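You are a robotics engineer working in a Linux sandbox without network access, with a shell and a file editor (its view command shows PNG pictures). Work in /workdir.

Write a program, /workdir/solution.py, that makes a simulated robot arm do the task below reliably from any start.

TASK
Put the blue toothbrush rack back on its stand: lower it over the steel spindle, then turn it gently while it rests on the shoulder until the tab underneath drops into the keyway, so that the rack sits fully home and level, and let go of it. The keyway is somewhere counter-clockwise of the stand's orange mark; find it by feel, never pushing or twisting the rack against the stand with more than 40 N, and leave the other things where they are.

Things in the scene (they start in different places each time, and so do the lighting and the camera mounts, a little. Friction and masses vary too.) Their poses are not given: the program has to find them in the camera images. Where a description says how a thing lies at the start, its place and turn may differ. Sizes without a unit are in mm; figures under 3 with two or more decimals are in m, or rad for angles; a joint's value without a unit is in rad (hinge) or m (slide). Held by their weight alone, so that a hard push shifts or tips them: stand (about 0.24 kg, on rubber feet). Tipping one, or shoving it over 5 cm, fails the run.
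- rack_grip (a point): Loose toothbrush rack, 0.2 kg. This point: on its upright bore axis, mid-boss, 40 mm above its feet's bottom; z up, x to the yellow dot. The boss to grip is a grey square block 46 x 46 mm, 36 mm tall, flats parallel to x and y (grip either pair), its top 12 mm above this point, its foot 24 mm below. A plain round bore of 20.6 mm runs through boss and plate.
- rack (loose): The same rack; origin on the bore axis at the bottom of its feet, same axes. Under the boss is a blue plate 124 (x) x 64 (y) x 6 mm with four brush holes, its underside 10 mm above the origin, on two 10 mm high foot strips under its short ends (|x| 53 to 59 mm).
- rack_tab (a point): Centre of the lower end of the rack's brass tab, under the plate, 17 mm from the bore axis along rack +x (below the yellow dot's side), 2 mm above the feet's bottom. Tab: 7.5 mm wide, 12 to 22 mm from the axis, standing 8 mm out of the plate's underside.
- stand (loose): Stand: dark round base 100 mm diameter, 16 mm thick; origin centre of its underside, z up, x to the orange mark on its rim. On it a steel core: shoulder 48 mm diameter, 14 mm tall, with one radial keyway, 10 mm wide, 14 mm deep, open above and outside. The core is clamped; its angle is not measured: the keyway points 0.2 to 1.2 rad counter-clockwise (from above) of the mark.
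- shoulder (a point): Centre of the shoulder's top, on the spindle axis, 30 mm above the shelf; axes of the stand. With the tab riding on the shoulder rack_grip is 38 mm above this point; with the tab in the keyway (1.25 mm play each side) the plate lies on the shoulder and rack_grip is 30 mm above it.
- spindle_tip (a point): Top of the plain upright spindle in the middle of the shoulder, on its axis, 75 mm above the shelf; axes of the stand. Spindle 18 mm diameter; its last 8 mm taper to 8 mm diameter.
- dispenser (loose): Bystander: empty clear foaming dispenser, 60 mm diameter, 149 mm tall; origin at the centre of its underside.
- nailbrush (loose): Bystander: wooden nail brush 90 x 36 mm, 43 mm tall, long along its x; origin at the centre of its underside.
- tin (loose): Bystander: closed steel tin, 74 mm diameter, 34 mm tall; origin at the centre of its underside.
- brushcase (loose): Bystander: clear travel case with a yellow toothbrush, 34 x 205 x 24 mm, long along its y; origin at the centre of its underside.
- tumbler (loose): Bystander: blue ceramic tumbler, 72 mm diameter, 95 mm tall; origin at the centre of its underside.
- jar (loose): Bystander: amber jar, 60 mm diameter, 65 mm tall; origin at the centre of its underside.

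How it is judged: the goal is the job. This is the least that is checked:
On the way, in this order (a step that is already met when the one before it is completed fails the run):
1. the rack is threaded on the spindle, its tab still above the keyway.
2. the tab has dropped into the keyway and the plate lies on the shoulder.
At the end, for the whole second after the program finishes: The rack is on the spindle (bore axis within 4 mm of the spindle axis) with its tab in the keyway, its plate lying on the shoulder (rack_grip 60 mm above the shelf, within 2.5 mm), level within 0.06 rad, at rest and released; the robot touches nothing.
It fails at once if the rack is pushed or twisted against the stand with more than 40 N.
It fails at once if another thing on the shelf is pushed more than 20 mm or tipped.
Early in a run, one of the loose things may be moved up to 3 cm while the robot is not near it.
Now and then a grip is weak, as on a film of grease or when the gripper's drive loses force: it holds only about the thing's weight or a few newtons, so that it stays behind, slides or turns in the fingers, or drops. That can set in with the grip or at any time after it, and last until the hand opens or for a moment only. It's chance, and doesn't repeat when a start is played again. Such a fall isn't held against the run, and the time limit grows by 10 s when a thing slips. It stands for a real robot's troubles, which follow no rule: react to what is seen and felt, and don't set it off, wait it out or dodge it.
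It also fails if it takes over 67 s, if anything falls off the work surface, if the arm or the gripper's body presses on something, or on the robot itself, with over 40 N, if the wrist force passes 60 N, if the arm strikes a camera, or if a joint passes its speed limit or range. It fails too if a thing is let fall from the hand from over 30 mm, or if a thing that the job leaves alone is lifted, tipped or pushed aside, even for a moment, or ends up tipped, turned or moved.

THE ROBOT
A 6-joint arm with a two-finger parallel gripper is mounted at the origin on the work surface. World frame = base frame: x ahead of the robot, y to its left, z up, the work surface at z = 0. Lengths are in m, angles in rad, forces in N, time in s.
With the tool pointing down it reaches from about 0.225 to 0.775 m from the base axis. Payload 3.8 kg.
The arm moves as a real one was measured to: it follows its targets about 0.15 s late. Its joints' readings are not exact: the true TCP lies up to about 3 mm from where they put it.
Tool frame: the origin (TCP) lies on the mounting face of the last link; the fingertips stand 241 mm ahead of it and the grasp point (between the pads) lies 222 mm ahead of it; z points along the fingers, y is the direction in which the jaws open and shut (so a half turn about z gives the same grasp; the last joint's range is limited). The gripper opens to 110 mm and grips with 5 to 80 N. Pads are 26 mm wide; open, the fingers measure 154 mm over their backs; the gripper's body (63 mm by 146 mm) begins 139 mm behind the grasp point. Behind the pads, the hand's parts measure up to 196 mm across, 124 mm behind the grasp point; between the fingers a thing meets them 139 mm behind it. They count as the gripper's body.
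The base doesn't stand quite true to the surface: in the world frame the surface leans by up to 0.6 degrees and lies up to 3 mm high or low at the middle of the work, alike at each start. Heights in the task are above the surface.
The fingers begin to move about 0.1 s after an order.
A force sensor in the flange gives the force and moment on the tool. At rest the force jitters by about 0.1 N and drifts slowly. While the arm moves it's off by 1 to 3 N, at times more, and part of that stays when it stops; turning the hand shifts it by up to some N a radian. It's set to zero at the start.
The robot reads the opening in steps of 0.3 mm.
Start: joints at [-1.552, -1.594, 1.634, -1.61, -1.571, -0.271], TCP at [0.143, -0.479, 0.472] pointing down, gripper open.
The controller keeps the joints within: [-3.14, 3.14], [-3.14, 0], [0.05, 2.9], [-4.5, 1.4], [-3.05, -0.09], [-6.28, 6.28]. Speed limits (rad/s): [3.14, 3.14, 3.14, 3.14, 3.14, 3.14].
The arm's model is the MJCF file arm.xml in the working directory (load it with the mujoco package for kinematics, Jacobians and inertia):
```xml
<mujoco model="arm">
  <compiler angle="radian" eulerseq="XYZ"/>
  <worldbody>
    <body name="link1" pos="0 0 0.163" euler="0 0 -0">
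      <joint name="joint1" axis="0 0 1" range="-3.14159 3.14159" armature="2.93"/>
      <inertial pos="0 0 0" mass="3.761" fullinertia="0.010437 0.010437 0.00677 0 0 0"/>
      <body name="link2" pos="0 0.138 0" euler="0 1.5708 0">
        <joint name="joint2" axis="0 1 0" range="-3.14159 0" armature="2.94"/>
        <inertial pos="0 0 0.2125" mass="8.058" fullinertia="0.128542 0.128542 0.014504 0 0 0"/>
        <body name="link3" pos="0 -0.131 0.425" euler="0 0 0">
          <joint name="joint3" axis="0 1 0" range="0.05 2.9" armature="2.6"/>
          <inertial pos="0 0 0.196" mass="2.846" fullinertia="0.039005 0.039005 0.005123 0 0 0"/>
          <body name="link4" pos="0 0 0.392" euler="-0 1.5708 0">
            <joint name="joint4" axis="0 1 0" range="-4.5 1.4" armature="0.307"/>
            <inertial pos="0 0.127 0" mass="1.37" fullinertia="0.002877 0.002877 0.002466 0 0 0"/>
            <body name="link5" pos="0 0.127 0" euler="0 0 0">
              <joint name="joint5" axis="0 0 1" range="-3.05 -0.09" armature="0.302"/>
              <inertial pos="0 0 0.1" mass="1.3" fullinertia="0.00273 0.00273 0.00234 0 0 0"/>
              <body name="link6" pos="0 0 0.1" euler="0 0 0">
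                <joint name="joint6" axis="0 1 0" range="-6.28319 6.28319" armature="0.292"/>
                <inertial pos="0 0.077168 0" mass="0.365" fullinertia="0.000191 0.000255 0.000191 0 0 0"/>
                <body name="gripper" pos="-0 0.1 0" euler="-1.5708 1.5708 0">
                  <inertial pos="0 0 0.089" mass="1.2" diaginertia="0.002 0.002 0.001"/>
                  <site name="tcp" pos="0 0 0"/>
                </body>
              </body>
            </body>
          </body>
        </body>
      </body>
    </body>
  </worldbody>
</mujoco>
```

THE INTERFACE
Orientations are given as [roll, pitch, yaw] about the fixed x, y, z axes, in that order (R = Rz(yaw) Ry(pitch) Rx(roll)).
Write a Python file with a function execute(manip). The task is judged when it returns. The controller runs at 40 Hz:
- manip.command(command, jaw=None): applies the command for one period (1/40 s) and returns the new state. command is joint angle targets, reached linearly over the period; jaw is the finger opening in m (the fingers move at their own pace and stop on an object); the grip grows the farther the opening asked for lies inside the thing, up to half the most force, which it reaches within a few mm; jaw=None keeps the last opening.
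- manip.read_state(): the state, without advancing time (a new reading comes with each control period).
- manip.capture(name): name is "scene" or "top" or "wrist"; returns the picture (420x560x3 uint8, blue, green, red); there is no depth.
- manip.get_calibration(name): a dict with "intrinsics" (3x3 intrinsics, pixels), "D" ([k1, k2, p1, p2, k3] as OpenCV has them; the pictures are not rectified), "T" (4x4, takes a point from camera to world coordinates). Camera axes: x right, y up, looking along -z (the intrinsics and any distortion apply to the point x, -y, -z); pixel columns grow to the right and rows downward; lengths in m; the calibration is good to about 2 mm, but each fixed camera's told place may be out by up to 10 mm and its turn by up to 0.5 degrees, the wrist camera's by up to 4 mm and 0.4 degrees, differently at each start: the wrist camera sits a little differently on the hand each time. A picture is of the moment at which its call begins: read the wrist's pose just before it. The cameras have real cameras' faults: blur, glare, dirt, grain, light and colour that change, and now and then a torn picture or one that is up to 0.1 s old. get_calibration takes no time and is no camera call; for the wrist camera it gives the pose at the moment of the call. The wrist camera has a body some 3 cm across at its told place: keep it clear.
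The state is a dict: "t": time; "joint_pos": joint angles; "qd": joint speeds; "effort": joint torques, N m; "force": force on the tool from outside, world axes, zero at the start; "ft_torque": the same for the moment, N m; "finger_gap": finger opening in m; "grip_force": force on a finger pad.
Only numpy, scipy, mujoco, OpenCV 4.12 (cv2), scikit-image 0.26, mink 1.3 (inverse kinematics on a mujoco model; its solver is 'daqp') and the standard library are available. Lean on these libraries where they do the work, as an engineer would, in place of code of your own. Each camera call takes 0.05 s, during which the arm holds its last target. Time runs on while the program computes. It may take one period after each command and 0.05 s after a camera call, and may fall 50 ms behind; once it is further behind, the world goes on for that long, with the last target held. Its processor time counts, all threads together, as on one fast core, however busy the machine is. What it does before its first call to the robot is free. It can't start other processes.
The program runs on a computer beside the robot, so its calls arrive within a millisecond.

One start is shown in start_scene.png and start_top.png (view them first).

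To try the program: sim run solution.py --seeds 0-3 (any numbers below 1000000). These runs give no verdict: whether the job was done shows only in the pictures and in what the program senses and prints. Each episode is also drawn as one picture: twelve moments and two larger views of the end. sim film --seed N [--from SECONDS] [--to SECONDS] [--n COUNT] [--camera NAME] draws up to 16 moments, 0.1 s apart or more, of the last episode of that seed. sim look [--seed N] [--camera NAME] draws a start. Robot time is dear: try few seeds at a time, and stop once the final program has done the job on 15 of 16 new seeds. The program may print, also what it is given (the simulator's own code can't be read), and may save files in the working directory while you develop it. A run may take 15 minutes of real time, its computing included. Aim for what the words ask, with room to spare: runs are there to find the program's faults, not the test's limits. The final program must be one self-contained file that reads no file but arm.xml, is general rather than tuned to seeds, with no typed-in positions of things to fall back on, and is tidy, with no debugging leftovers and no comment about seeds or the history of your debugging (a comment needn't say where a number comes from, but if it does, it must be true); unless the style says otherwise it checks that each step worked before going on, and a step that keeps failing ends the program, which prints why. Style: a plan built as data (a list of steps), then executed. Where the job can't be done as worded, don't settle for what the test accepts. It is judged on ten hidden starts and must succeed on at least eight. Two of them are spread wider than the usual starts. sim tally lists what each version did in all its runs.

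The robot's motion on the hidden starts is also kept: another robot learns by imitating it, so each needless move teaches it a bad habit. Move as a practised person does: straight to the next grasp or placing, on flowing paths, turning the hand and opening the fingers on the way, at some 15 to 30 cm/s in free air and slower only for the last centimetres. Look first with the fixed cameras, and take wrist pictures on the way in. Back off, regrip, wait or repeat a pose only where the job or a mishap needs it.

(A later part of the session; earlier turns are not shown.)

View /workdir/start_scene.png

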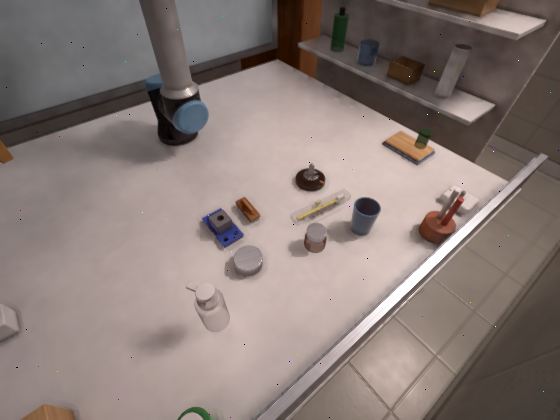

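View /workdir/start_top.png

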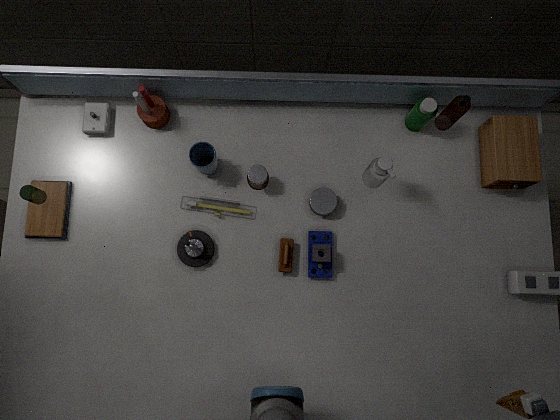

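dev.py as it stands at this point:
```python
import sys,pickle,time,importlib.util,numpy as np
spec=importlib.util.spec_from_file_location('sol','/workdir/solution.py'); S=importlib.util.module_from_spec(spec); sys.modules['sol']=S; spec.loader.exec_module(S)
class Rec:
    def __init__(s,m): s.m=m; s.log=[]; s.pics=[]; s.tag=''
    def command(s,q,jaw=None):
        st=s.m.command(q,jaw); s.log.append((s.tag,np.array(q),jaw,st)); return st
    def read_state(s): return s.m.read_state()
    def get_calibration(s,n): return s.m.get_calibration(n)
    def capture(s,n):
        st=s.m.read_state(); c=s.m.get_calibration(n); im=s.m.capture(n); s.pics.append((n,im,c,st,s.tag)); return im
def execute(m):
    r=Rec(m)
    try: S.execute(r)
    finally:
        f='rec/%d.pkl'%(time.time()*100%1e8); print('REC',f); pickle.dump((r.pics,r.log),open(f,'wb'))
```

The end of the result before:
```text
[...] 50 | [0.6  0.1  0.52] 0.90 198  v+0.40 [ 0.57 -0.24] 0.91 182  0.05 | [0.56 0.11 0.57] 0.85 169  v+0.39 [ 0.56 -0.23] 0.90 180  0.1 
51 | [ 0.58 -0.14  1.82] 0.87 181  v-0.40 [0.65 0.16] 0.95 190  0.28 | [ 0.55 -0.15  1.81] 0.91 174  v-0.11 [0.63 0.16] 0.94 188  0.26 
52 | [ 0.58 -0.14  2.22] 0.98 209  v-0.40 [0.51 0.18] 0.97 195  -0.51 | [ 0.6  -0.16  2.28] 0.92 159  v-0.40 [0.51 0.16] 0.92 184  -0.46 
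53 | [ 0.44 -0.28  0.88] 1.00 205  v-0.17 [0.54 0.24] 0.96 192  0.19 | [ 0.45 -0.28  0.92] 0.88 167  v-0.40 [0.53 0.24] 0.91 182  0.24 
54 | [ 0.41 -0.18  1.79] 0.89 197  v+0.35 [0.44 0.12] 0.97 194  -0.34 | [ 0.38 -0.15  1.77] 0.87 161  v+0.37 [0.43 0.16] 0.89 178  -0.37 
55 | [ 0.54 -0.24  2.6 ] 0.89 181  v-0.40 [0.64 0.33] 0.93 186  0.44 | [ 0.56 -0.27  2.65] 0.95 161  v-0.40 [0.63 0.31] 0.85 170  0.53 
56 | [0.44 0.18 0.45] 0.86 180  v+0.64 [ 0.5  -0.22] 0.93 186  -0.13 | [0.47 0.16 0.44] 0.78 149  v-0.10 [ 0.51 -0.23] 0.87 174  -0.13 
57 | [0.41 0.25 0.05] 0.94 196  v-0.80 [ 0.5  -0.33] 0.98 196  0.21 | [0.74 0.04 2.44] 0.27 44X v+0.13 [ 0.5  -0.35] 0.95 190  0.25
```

```bash
cd /workdir; sim run dev.py --seeds 37,100-104 > o.txt; cat o.txt | cut -c1-150
```

```text
seed 37: ran (13.87 s, 0.07 s of it while the program computed)
  peaks (forces smoothed over 0.04 s; joint_speed as a share of its limit): {'wrist_N': 6.65, 'joint_speed': 0.37}
  printed:
    DBG top rack [ 0.5379 -0.2706 -0.      0.      0.4621] 0.90 187
    DBG top stand [ 0.4739  0.298  -0.     -0.     -0.    ] 0.86 172 -0.42497787065204323
    DBG 1.54 rack [ 0.5329 -0.2682 -0.0059 -0.     -2.6697] 0.97 194 [ 0.4522 -0.3165  0.214 ] 0.40
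    DBG 1.87 rack [ 0.5323 -0.2689 -0.0047 -0.     -2.6731] 0.94 194 [ 0.5129 -0.2825  0.1759] 0.80
    DBG 2.17 rack [ 0.5322 -0.2694 -0.0035 -0.     -2.6736] 0.87 161 [ 0.5304 -0.2703  0.1151] 0.80
    DBG 2.99 held [ 0.0001 -0.0001 -0.0394 -0.0117  1.5702] 0.90 111
    DBG 3.29 held [ 0.0002 -0.0001 -0.0397 -0.0139  1.5698] 0.87 109
    DBG 3.89 held [ 0.0005 -0.0002 -0.0396 -0.0216  1.5681] 0.75 94
    DBG 4.52 held [ 0.0001 -0.0001 -0.0398 -0.0144  1.5673] 0.85 106
    DBG 5.12 held [-0.0002 -0.0001 -0.0398 -0.0068  1.5699] 0.90 113
    DBG 5.12 stand [ 0.4561  0.2858 -0.0019  0.     -0.    ] 0.28 57 [0.4952 0.1007 0.163 ] -0.3486202159861359
    DBG 5.44 held [-0.0003 -0.0003 -0.0403 -0.0038  1.5661] 0.86 107
    DBG 5.44 stand [ 0.4562  0.29   -0.0019 -0.     -0.    ] 0.78 155 [0.4863 0.1834 0.1625] -0.4183540317025989
    DBG 5.77 held [-0.0003 -0.0002 -0.0399 -0.012   1.5672] 0.84 105
    DBG 5.77 stand [ 0.4562  0.29   -0.0019 -0.     -0.425 ] 0.92 119 [0.4701 0.2568 0.1595] -0.4232105562366122
    DBG 6.09 held [-0.0001 -0.0002 -0.0402 -0.0069  1.5683] 0.89 111
    DBG 6.09 stand [ 0.4557  0.2937 -0.0019 -0.     -0.4241] 0.85 70 [0.4573 0.2874 0.1133] None
    DBG 6.29 held [-0.0001 -0.0002 -0.0402 -0.0065  1.5686] 0.90 113
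    DBG 6.29 stand [ 0.4557  0.2897 -0.0019 -0.     -0.4241] 0.98 60 [0.4565 0.2898 0.0906] None
    DBG 8.04 held [-0.0004 -0.0001 -0.04   -0.0026  1.5703] 0.85 106
    DBG 9.69 touch [ 0.0001  0.0002  0.0254 -0.0001  0.0002  0.0017]
    DBG 10.84 drop [-0.0004 -0.0009  0.0238 -0.0002  0.0005  0.2613] False
    DBG 11.52 held [-0.0005 -0.0002 -0.0399  0.0007  1.5715] 0.89 110
    DBG 11.52 home [-0.0004 -0.0007  0.0176 -0.0001  0.0001  0.2645] 0.007806021204217972
    DBG 12.52 rack [ 0.4554  0.2895  0.0185 -0.     -0.1602] 0.91 171 [0.4555 0.2886 0.135 ] 0.80
    DBG final 0.005062571988348141
    12.5 s: the rack sits home on its stand.
    REC rec/21720891.pkl
seed 100: ran (15.02 s, 0.07 s of it while the program computed)
  peaks (forces smoothed over 0.04 s; joint_speed as a share of its limit): {'wrist_N': 6.81, 'joint_speed': 0.29}
  printed:
    DBG top rack [ 0.5133  0.2875 -0.     -0.      0.479 ] 0.92 190
    DBG top stand [ 0.497 -0.297 -0.    -0.    -0.   ] 0.91 182 0.40553488108818614
    DBG 2.90 rack [ 0.5139  0.3078 -0.0051 -0.      0.489 ] 0.93 115 [0.4717 0.1998 0.2142] 0.40
    DBG 3.20 rack [ 0.5194  0.3218 -0.0116  0.      0.4919] 0.89 149 [0.4994 0.2636 0.1892] 0.40
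    DBG 3.50 rack [ 0.5144  0.3059 -0.002   0.      0.4891] 0.86 165 [0.5116 0.2997 0.1332] 0.76
    DBG 3.80 rack [ 0.5145  0.3057 -0.0016  0.      0.4893] 0.82 138 [0.514  0.3058 0.0923] 0.74
    DBG 4.60 held [ 0.0002  0.0006 -0.041   0.0116 -1.5677] 0.90 114
    DBG 4.90 held [ 0.0001  0.0006 -0.0409  0.0117 -1.5744] 0.88 111
    DBG 5.53 held [ 0.0002  0.0005 -0.0409  0.0132 -1.5732] 0.90 114
    DBG 6.15 held [ 0.0004  0.0006 -0.0407  0.0216 -1.5702] 0.88 111
    DBG 6.78 held [ 0.0005  0.0006 -0.0409  0.0208 -1.5716] 0.94 118
    DBG 7.10 held [ 0.0006  0.0006 -0.0409  0.0244 -1.5683] 0.90 114
    DBG 7.10 stand [ 0.4819 -0.2828 -0.0015 -0.     -0.    ] 0.92 184 [ 0.501  -0.1632  0.1634] 0.41597188999792567
    DBG 7.40 held [ 0.0004  0.0006 -0.0409  0.0187 -1.5696] 0.89 112
    DBG 7.40 stand [ 0.4817 -0.2726 -0.0015 -0.      0.4108] 0.93 138 [ 0.4932 -0.2349  0.1622] 0.43341453610378244
    DBG 7.72 held [ 0.0001  0.0006 -0.0409  0.0128 -1.5702] 0.87 109
    DBG 7.72 stand [ 0.4815 -0.2711 -0.0015  0.      0.416 ] 0.93 63 [ 0.4826 -0.2752  0.1233] None
    DBG 7.88 held [-0.0002  0.0006 -0.0411  0.0039 -1.5718] 0.88 111
    DBG 7.88 stand [ 0.4815 -0.2713 -0.0015  0.      0.416 ] 0.98 57 [ 0.4816 -0.2743  0.101 ] None
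    DBG 9.68 held [-0.0003  0.0005 -0.041   0.0022 -1.5709] 0.80 101
    DBG 10.57 touch [-0.0001  0.      0.0306  0.0004  0.0002  0.001 ]
    DBG 11.97 drop [ 0.0004 -0.      0.0291  0.0005  0.0002  0.3359] False
    DBG 12.68 held [-0.0004  0.0004 -0.0411 -0.0034 -1.5715] 0.90 113
    DBG 12.68 home [ 0.0003 -0.0005  0.0224  0.0002  0.0002  0.3372] 0.008137536610367938
    DBG 13.68 rack [ 0.4816 -0.2715  0.0214 -0.      0.753 ] 0.80 152 [ 0.482  -0.2712  0.1402] 0.70
    DBG final 0.007627624901469458
    13.7 s: the rack sits home on its stand.
    REC rec/21721164.pkl
seed 101: ran (13.46 s, 0.08 s of it while the program computed)
  peaks (forces smoothed over 0.04 s; joint_speed as a share of its limit): {'wrist_N': 11.42, 'joint_speed': 0.3}
  printed:
    DBG top rack [ 0.3695 -0.2415 -0.     -0.      1.2037] 0.95 198
    DBG top stand [ 0.573   0.1009 -0.      0.      0.    ] 0.96 192 -0.14546446200960908
    DBG 1.16 rack [ 0.3737 -0.2246 -0.0061 -0.     -1.8944] 0.84 165 [ 0.302  -0.3133  0.2144] 0.40
    DBG 1.48 rack [ 0.3679 -0.2371 -0.0015 -0.     -1.9216] 0.89 185 [ 0.3507 -0.2571  0.1847] 0.80
    DBG 1.78 rack [ 0.3683 -0.238   0.0004 -0.     -1.9215] 0.85 164 [ 0.3685 -0.2347  0.1257] 0.80
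    DBG 2.08 rack [ 0.3681 -0.2381  0.0006 -0.     -1.9244] 0.84 141 [ 0.3682 -0.2374  0.0915] 0.80
    DBG 2.88 held [-0.0001  0.0011 -0.0403 -0.011   1.5711] 0.84 106
    DBG 3.18 held [ 0.      0.0011 -0.0406 -0.0132  1.572 ] 0.87 110
    DBG 3.78 held [-0.0004  0.001  -0.0406 -0.0047  1.5679] 0.89 112
    DBG 4.38 held [ 0.0001  0.0011 -0.0402 -0.02    1.574 ] 0.88 111
    DBG 4.38 stand [ 0.5701  0.1069  0.0013  0.     -0.1455] 0.76 152 [ 0.4733 -0.0658  0.1663] -0.08642196376244614
    DBG 4.71 held [-0.0001  0.0012 -0.0404 -0.0146  1.5776] 0.86 108
    DBG 4.71 stand [0.5729 0.1293 0.0013 0.     0.    ] 0.98 196 [0.5149 0.0064 0.1661] -0.022251357631016176
    DBG 5.03 held [-0.      0.0011 -0.0401 -0.0186  1.5749] 0.89 112
    DBG 5.03 stand [ 0.5738  0.1048  0.0013  0.     -0.1455] 0.94 149 [0.5531 0.0727 0.163 ] -0.12786161631182316
    DBG 5.33 held [ 0.0002  0.0011 -0.0402 -0.0195  1.5738] 0.87 110
    DBG 5.33 stand [ 0.574   0.1035  0.0013 -0.     -0.1367] 0.85 68 [0.5708 0.1009 0.1218] None
    DBG 5.58 held [ 0.0003  0.001  -0.0408 -0.0191  1.5728] 0.87 109
    DBG 5.58 stand [ 0.5735  0.103   0.0013 -0.     -0.1367] 0.87 52 [0.5733 0.1036 0.0921] None
    DBG 7.31 held [-0.0002  0.001  -0.0406 -0.0095  1.573 ] 0.90 113
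    DBG 8.71 touch [-0.0001  0.0005  0.0271 -0.0001  0.0003  0.0003]
    DBG 10.41 drop [-0.0008 -0.0003  0.0256  0.0003  0.0001  0.4289] False
    DBG 11.11 held [-0.0002  0.001  -0.0407 -0.009   1.5733] 0.81 102
    DBG 11.11 home [ 0.0002 -0.      0.019   0.0001  0.      0.4314] 0.008074955598744701
    DBG 12.11 rack [ 0.5739  0.103   0.0193 -0.      0.294 ] 0.84 159 [0.5729 0.1024 0.1396] 0.80
    DBG final 0.009101312351210759
    12.1 s: the rack sits home on its stand.
    REC rec/21720903.pkl
seed 102: ran (14.71 s, 0.08 s of it while the program computed)
  peaks (forces smoothed over 0.04 s; joint_speed as a share of its limit): {'wrist_N': 21.86, 'joint_speed': 0.32}
  printed:
    DBG top rack [ 0.4012  0.1841 -0.      0.      0.1051] 0.86 178
    DBG top stand [ 0.6125 -0.2364 -0.      0.     -0.    ] 0.87 174 0.05078682666619643
    DBG 2.46 rack [ 0.3729  0.1862 -0.0103  0.      0.113 ] 0.91 180 [0.3685 0.0974 0.2127] 0.80
    DBG 2.76 rack [ 0.3691  0.1749 -0.0074  0.      0.1124] 0.82 161 [0.3856 0.1596 0.1815] 0.80
    DBG 3.06 rack [ 0.3658  0.1738 -0.0237  0.      0.1136] 0.88 179 [0.3742 0.1802 0.1217] 0.80
    DBG 3.36 rack [ 0.3693  0.1733 -0.011   0.      0.1131] 0.83 144 [0.3695 0.1748 0.086 ] 0.80
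    DBG 4.16 held [ 0.0008  0.0004 -0.0395  0.013  -1.5737] 0.81 100
    DBG 4.46 held [ 0.0008  0.0004 -0.0398  0.0116 -1.572 ] 0.86 107
    DBG 5.08 held [ 0.0007  0.0003 -0.0396  0.0121 -1.5723] 0.81 100
    DBG 5.71 held [ 0.0008  0.0003 -0.0393  0.0179 -1.571 ] 0.81 100
    DBG 6.03 held [ 0.0007  0.0003 -0.0397  0.0108 -1.5703] 0.82 102
    DBG 6.03 stand [ 0.6097 -0.2499 -0.0051  0.     -0.    ] 0.74 148 [ 0.521  -0.081   0.1598] 0.06332966692376794
    DBG 6.33 held [ 0.0007  0.0003 -0.0397  0.0109 -1.5721] 0.82 102
    DBG 6.33 stand [ 0.6124 -0.258  -0.0051  0.      0.0571] 0.74 149 [ 0.5575 -0.1469  0.16  ] 0.07500307724909744
    DBG 6.66 held [ 0.0006  0.0003 -0.0395  0.0109 -1.5733] 0.82 102
    DBG 6.66 stand [ 0.6023 -0.2414 -0.0051 -0.     -0.    ] 0.91 126 [ 0.5916 -0.2154  0.1565] 0.0876929951828246
    DBG 6.96 held [ 0.0009  0.0004 -0.0397  0.0183 -1.5721] 0.89 110
    DBG 6.96 stand [ 0.602  -0.2443 -0.0051  0.      0.0692] 0.96 77 [ 0.6036 -0.2426  0.1152] None
    DBG 7.16 held [ 0.0008  0.0003 -0.04    0.0113 -1.5733] 0.90 112
    DBG 7.16 stand [ 0.6022 -0.241  -0.0051  0.      0.0692] 0.98 61 [ 0.6022 -0.2418  0.0898] None
    DBG 8.91 held [ 0.0008  0.0004 -0.04    0.0111 -1.5718] 0.90 112
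    DBG 9.86 touch [-0.0002  0.0001  0.0302  0.0002  0.0003  0.0015]
    DBG 11.63 drop [ 0.0004 -0.0009  0.0287  0.0005  0.0002  0.461 ] False
    DBG 12.36 held [ 0.0008  0.0004 -0.0399  0.0065 -1.5687] 0.90 112
    DBG 12.36 home [ 0.0002 -0.0013  0.0223  0.     -0.      0.4674] 0.007949063708702353
    DBG 13.36 rack [ 0.6023 -0.242   0.0182  0.      0.5361] 0.86 162 [ 0.6033 -0.2427  0.1364] 0.80
    DBG final 0.006901205707307123
    13.4 s: the rack sits home on its stand.
    REC rec/21721768.pkl
seed 103: ran (14.37 s, 0.07 s of it while the program computed)
  peaks (forces smoothed over 0.04 s; joint_speed as a share of its limit): {'wrist_N': 6.38, 'joint_speed': 0.35}
  printed:
    DBG top rack [ 0.5225 -0.1258 -0.     -0.      1.846 ] 0.92 195
    DBG top stand [ 0.5131  0.1974 -0.     -0.     -0.    ] 0.95 190 0.17032887838443495
    DBG 1.79 rack [ 0.5201 -0.1388 -0.0024 -0.     -1.2907] 0.87 194 [ 0.4539 -0.1905  0.2131] 0.40
    DBG 2.09 rack [ 0.5257 -0.1357 -0.01   -0.     -1.2838] 0.82 172 [ 0.5021 -0.1489  0.1797] 0.80
    DBG 2.39 rack [ 0.5205 -0.1407 -0.0088 -0.     -1.2886] 0.84 164 [ 0.5187 -0.1406  0.1193] 0.80
    DBG 3.22 held [ 0.0006  0.0025 -0.0389 -0.0147  1.5698] 0.80 99
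    DBG 3.52 held [ 0.0006  0.0025 -0.0389 -0.0154  1.5708] 0.77 95
    DBG 4.14 held [ 0.0003  0.0025 -0.0395 -0.0071  1.5711] 0.78 97
    DBG 4.52 held [ 0.0004  0.0025 -0.0393 -0.0138  1.5724] 0.85 106
    DBG 4.52 stand [ 0.5155  0.2172 -0.0002 -0.     -0.    ] 0.77 153 [0.5181 0.0008 0.1616] 0.2597676411927904
    DBG 4.84 held [ 0.0004  0.0025 -0.039  -0.0128  1.5706] 0.87 108
    DBG 4.84 stand [ 0.5288  0.2077 -0.0002 -0.     -0.    ] 0.86 172 [0.5168 0.0833 0.1648] 0.19438195248703383
    DBG 5.17 held [ 0.0003  0.0024 -0.0395 -0.0093  1.5711] 0.90 111
    DBG 5.17 stand [ 0.5302  0.2078 -0.0002 -0.      0.1703] 0.95 163 [0.5221 0.1615 0.1627] 0.16751915208801268
    DBG 5.47 held [ 0.0005  0.0024 -0.0395 -0.0134  1.5687] 0.89 110
    DBG 5.47 stand [ 0.5304  0.2071 -0.0002 -0.      0.1689] 0.96 86 [0.5288 0.2003 0.1272] None
    DBG 5.77 held [ 0.0008  0.0023 -0.0399 -0.0166  1.5675] 0.90 111
    DBG 5.77 stand [ 0.5306  0.2066 -0.0002 -0.      0.1689] 0.89 55 [0.53   0.2065 0.09  ] None
    DBG 7.49 held [ 0.0004  0.0024 -0.0398 -0.009   1.5689] 0.82 101
    DBG 9.02 touch [-0.0001  0.0004  0.0263  0.      0.0001  0.0014]
    DBG 11.32 drop [-0.0021 -0.0008  0.0247  0.0003  0.0003  0.6202] False
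    DBG 12.02 held [ 0.0002  0.0024 -0.0399 -0.0047  1.5708] 0.85 105
    DBG 12.02 home [-0.0005  0.0011  0.0182  0.      0.      0.6258] 0.008026579895269163
    DBG 13.02 rack [ 0.5304  0.2079  0.0176 -0.      0.7938] 0.87 166 [0.5285 0.2062 0.1373] 0.80
    DBG final 0.008530618379637925
    13.0 s: the rack sits home on its stand.
    REC rec/21725534.pkl
seed 104: ran (16.5 s, 0.07 s of it while the program computed)
  peaks (forces smoothed over 0.04 s; joint_speed as a share of its limit): {'wrist_N': 7.83, 'joint_speed': 0.32}
  printed:
    DBG top rack [ 0.4808  0.1815 -0.     -0.      1.8908] 0.86 179
    DBG top stand [ 0.4554 -0.1936 -0.      0.      0.    ] 0.89 178 -0.09926352883650294
    DBG 2.55 rack [ 0.4897  0.1817 -0.0034 -0.      1.8999] 0.91 202 [0.4393 0.0984 0.2128] 0.40
    DBG 2.85 rack [ 0.4967  0.1912 -0.0147 -0.      1.9016] 0.82 170 [0.4712 0.1547 0.1802] 0.40
    DBG 3.15 rack [ 0.4913  0.1821 -0.0155  0.      1.8967] 0.90 183 [0.4871 0.1769 0.1201] 0.80
    DBG 3.98 held [ 0.0024 -0.0001 -0.0383  0.0108 -1.5749] 0.87 106
    DBG 4.28 held [ 0.0024 -0.     -0.0384  0.0106 -1.5739] 0.84 102
    DBG 4.90 held [ 0.0026 -0.0001 -0.0388  0.0146 -1.5775] 0.89 109
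    DBG 5.42 held [ 0.0024 -0.0001 -0.0386  0.0128 -1.5713] 0.91 112
    DBG 5.42 stand [ 0.4272 -0.2376 -0.0004 -0.      0.    ] 0.62 125 [ 0.4732 -0.0019  0.1641] -0.25773406645663577
    DBG 5.75 held [ 0.0025  0.     -0.0387  0.0155 -1.5712] 0.89 109
    DBG 5.75 stand [ 0.4483 -0.2279 -0.0004  0.      0.    ] 0.69 139 [ 0.4604 -0.0838  0.1643] -0.15101641131029653
    DBG 6.08 held [ 0.0022 -0.     -0.0381  0.0131 -1.571 ] 0.87 107
    DBG 6.08 stand [ 0.4578 -0.2184 -0.0004  0.      0.    ] 0.79 157 [ 0.4507 -0.1644  0.165 ] -0.08180577278235117
    DBG 6.40 held [ 0.0023 -0.0001 -0.0381  0.0174 -1.5724] 0.91 112
    DBG 6.40 stand [ 0.4583 -0.2211 -0.0004  0.     -0.0993] 0.96 86 [ 0.4538 -0.2169  0.1366] None
    DBG 6.72 held [ 0.0023 -0.0001 -0.0384  0.0145 -1.5725] 0.91 112
    DBG 6.72 stand [ 0.4578 -0.2175 -0.0004  0.     -0.0993] 1.00 60 [ 0.4573 -0.2186  0.0917] None
    DBG 6.88 held [ 0.0024 -0.0001 -0.0385  0.0157 -1.5722] 0.93 115
    DBG 6.88 stand [ 0.4578 -0.2176 -0.0004  0.     -0.0993] 1.00 56 [ 0.4574 -0.2182  0.0841] None
    DBG 8.60 held [ 0.0026 -0.0001 -0.0387  0.017  -1.5725] 0.90 111
    DBG 9.65 touch [-0.0001  0.0003  0.0295  0.0002  0.0002 -0.0004]
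    DBG 13.47 drop [-0.0007 -0.0002  0.0279  0.0006  0.0001  1.0613] False
    DBG 14.15 held [ 0.0027 -0.0002 -0.0387  0.0153 -1.5757] 0.85 104
    DBG 14.15 home [-0.0007 -0.      0.0216  0.0005  0.0001  1.06  ] 0.007965631309022399
    DBG 15.15 rack [ 0.4573 -0.2178  0.0204  0.      0.9651] 0.86 160 [ 0.4595 -0.2194  0.1402] 0.80
    DBG final 0.008738427409956253
    15.2 s: the rack sits home on its stand.
    REC rec/21725975.pkl
seed 37 drawn, picture: /workdir/pics/film_14_37.png
seed 100 drawn, picture: /workdir/pics/film_14_100.png
seed 101 drawn, picture: /workdir/pics/film_14_101.png
seed 102 drawn, picture: /workdir/pics/film_14_102.png
seed 103 drawn, picture: /workdir/pics/film_14_103.png
seed 104 drawn, picture: /workdir/pics/film_14_104.png
6 run
```

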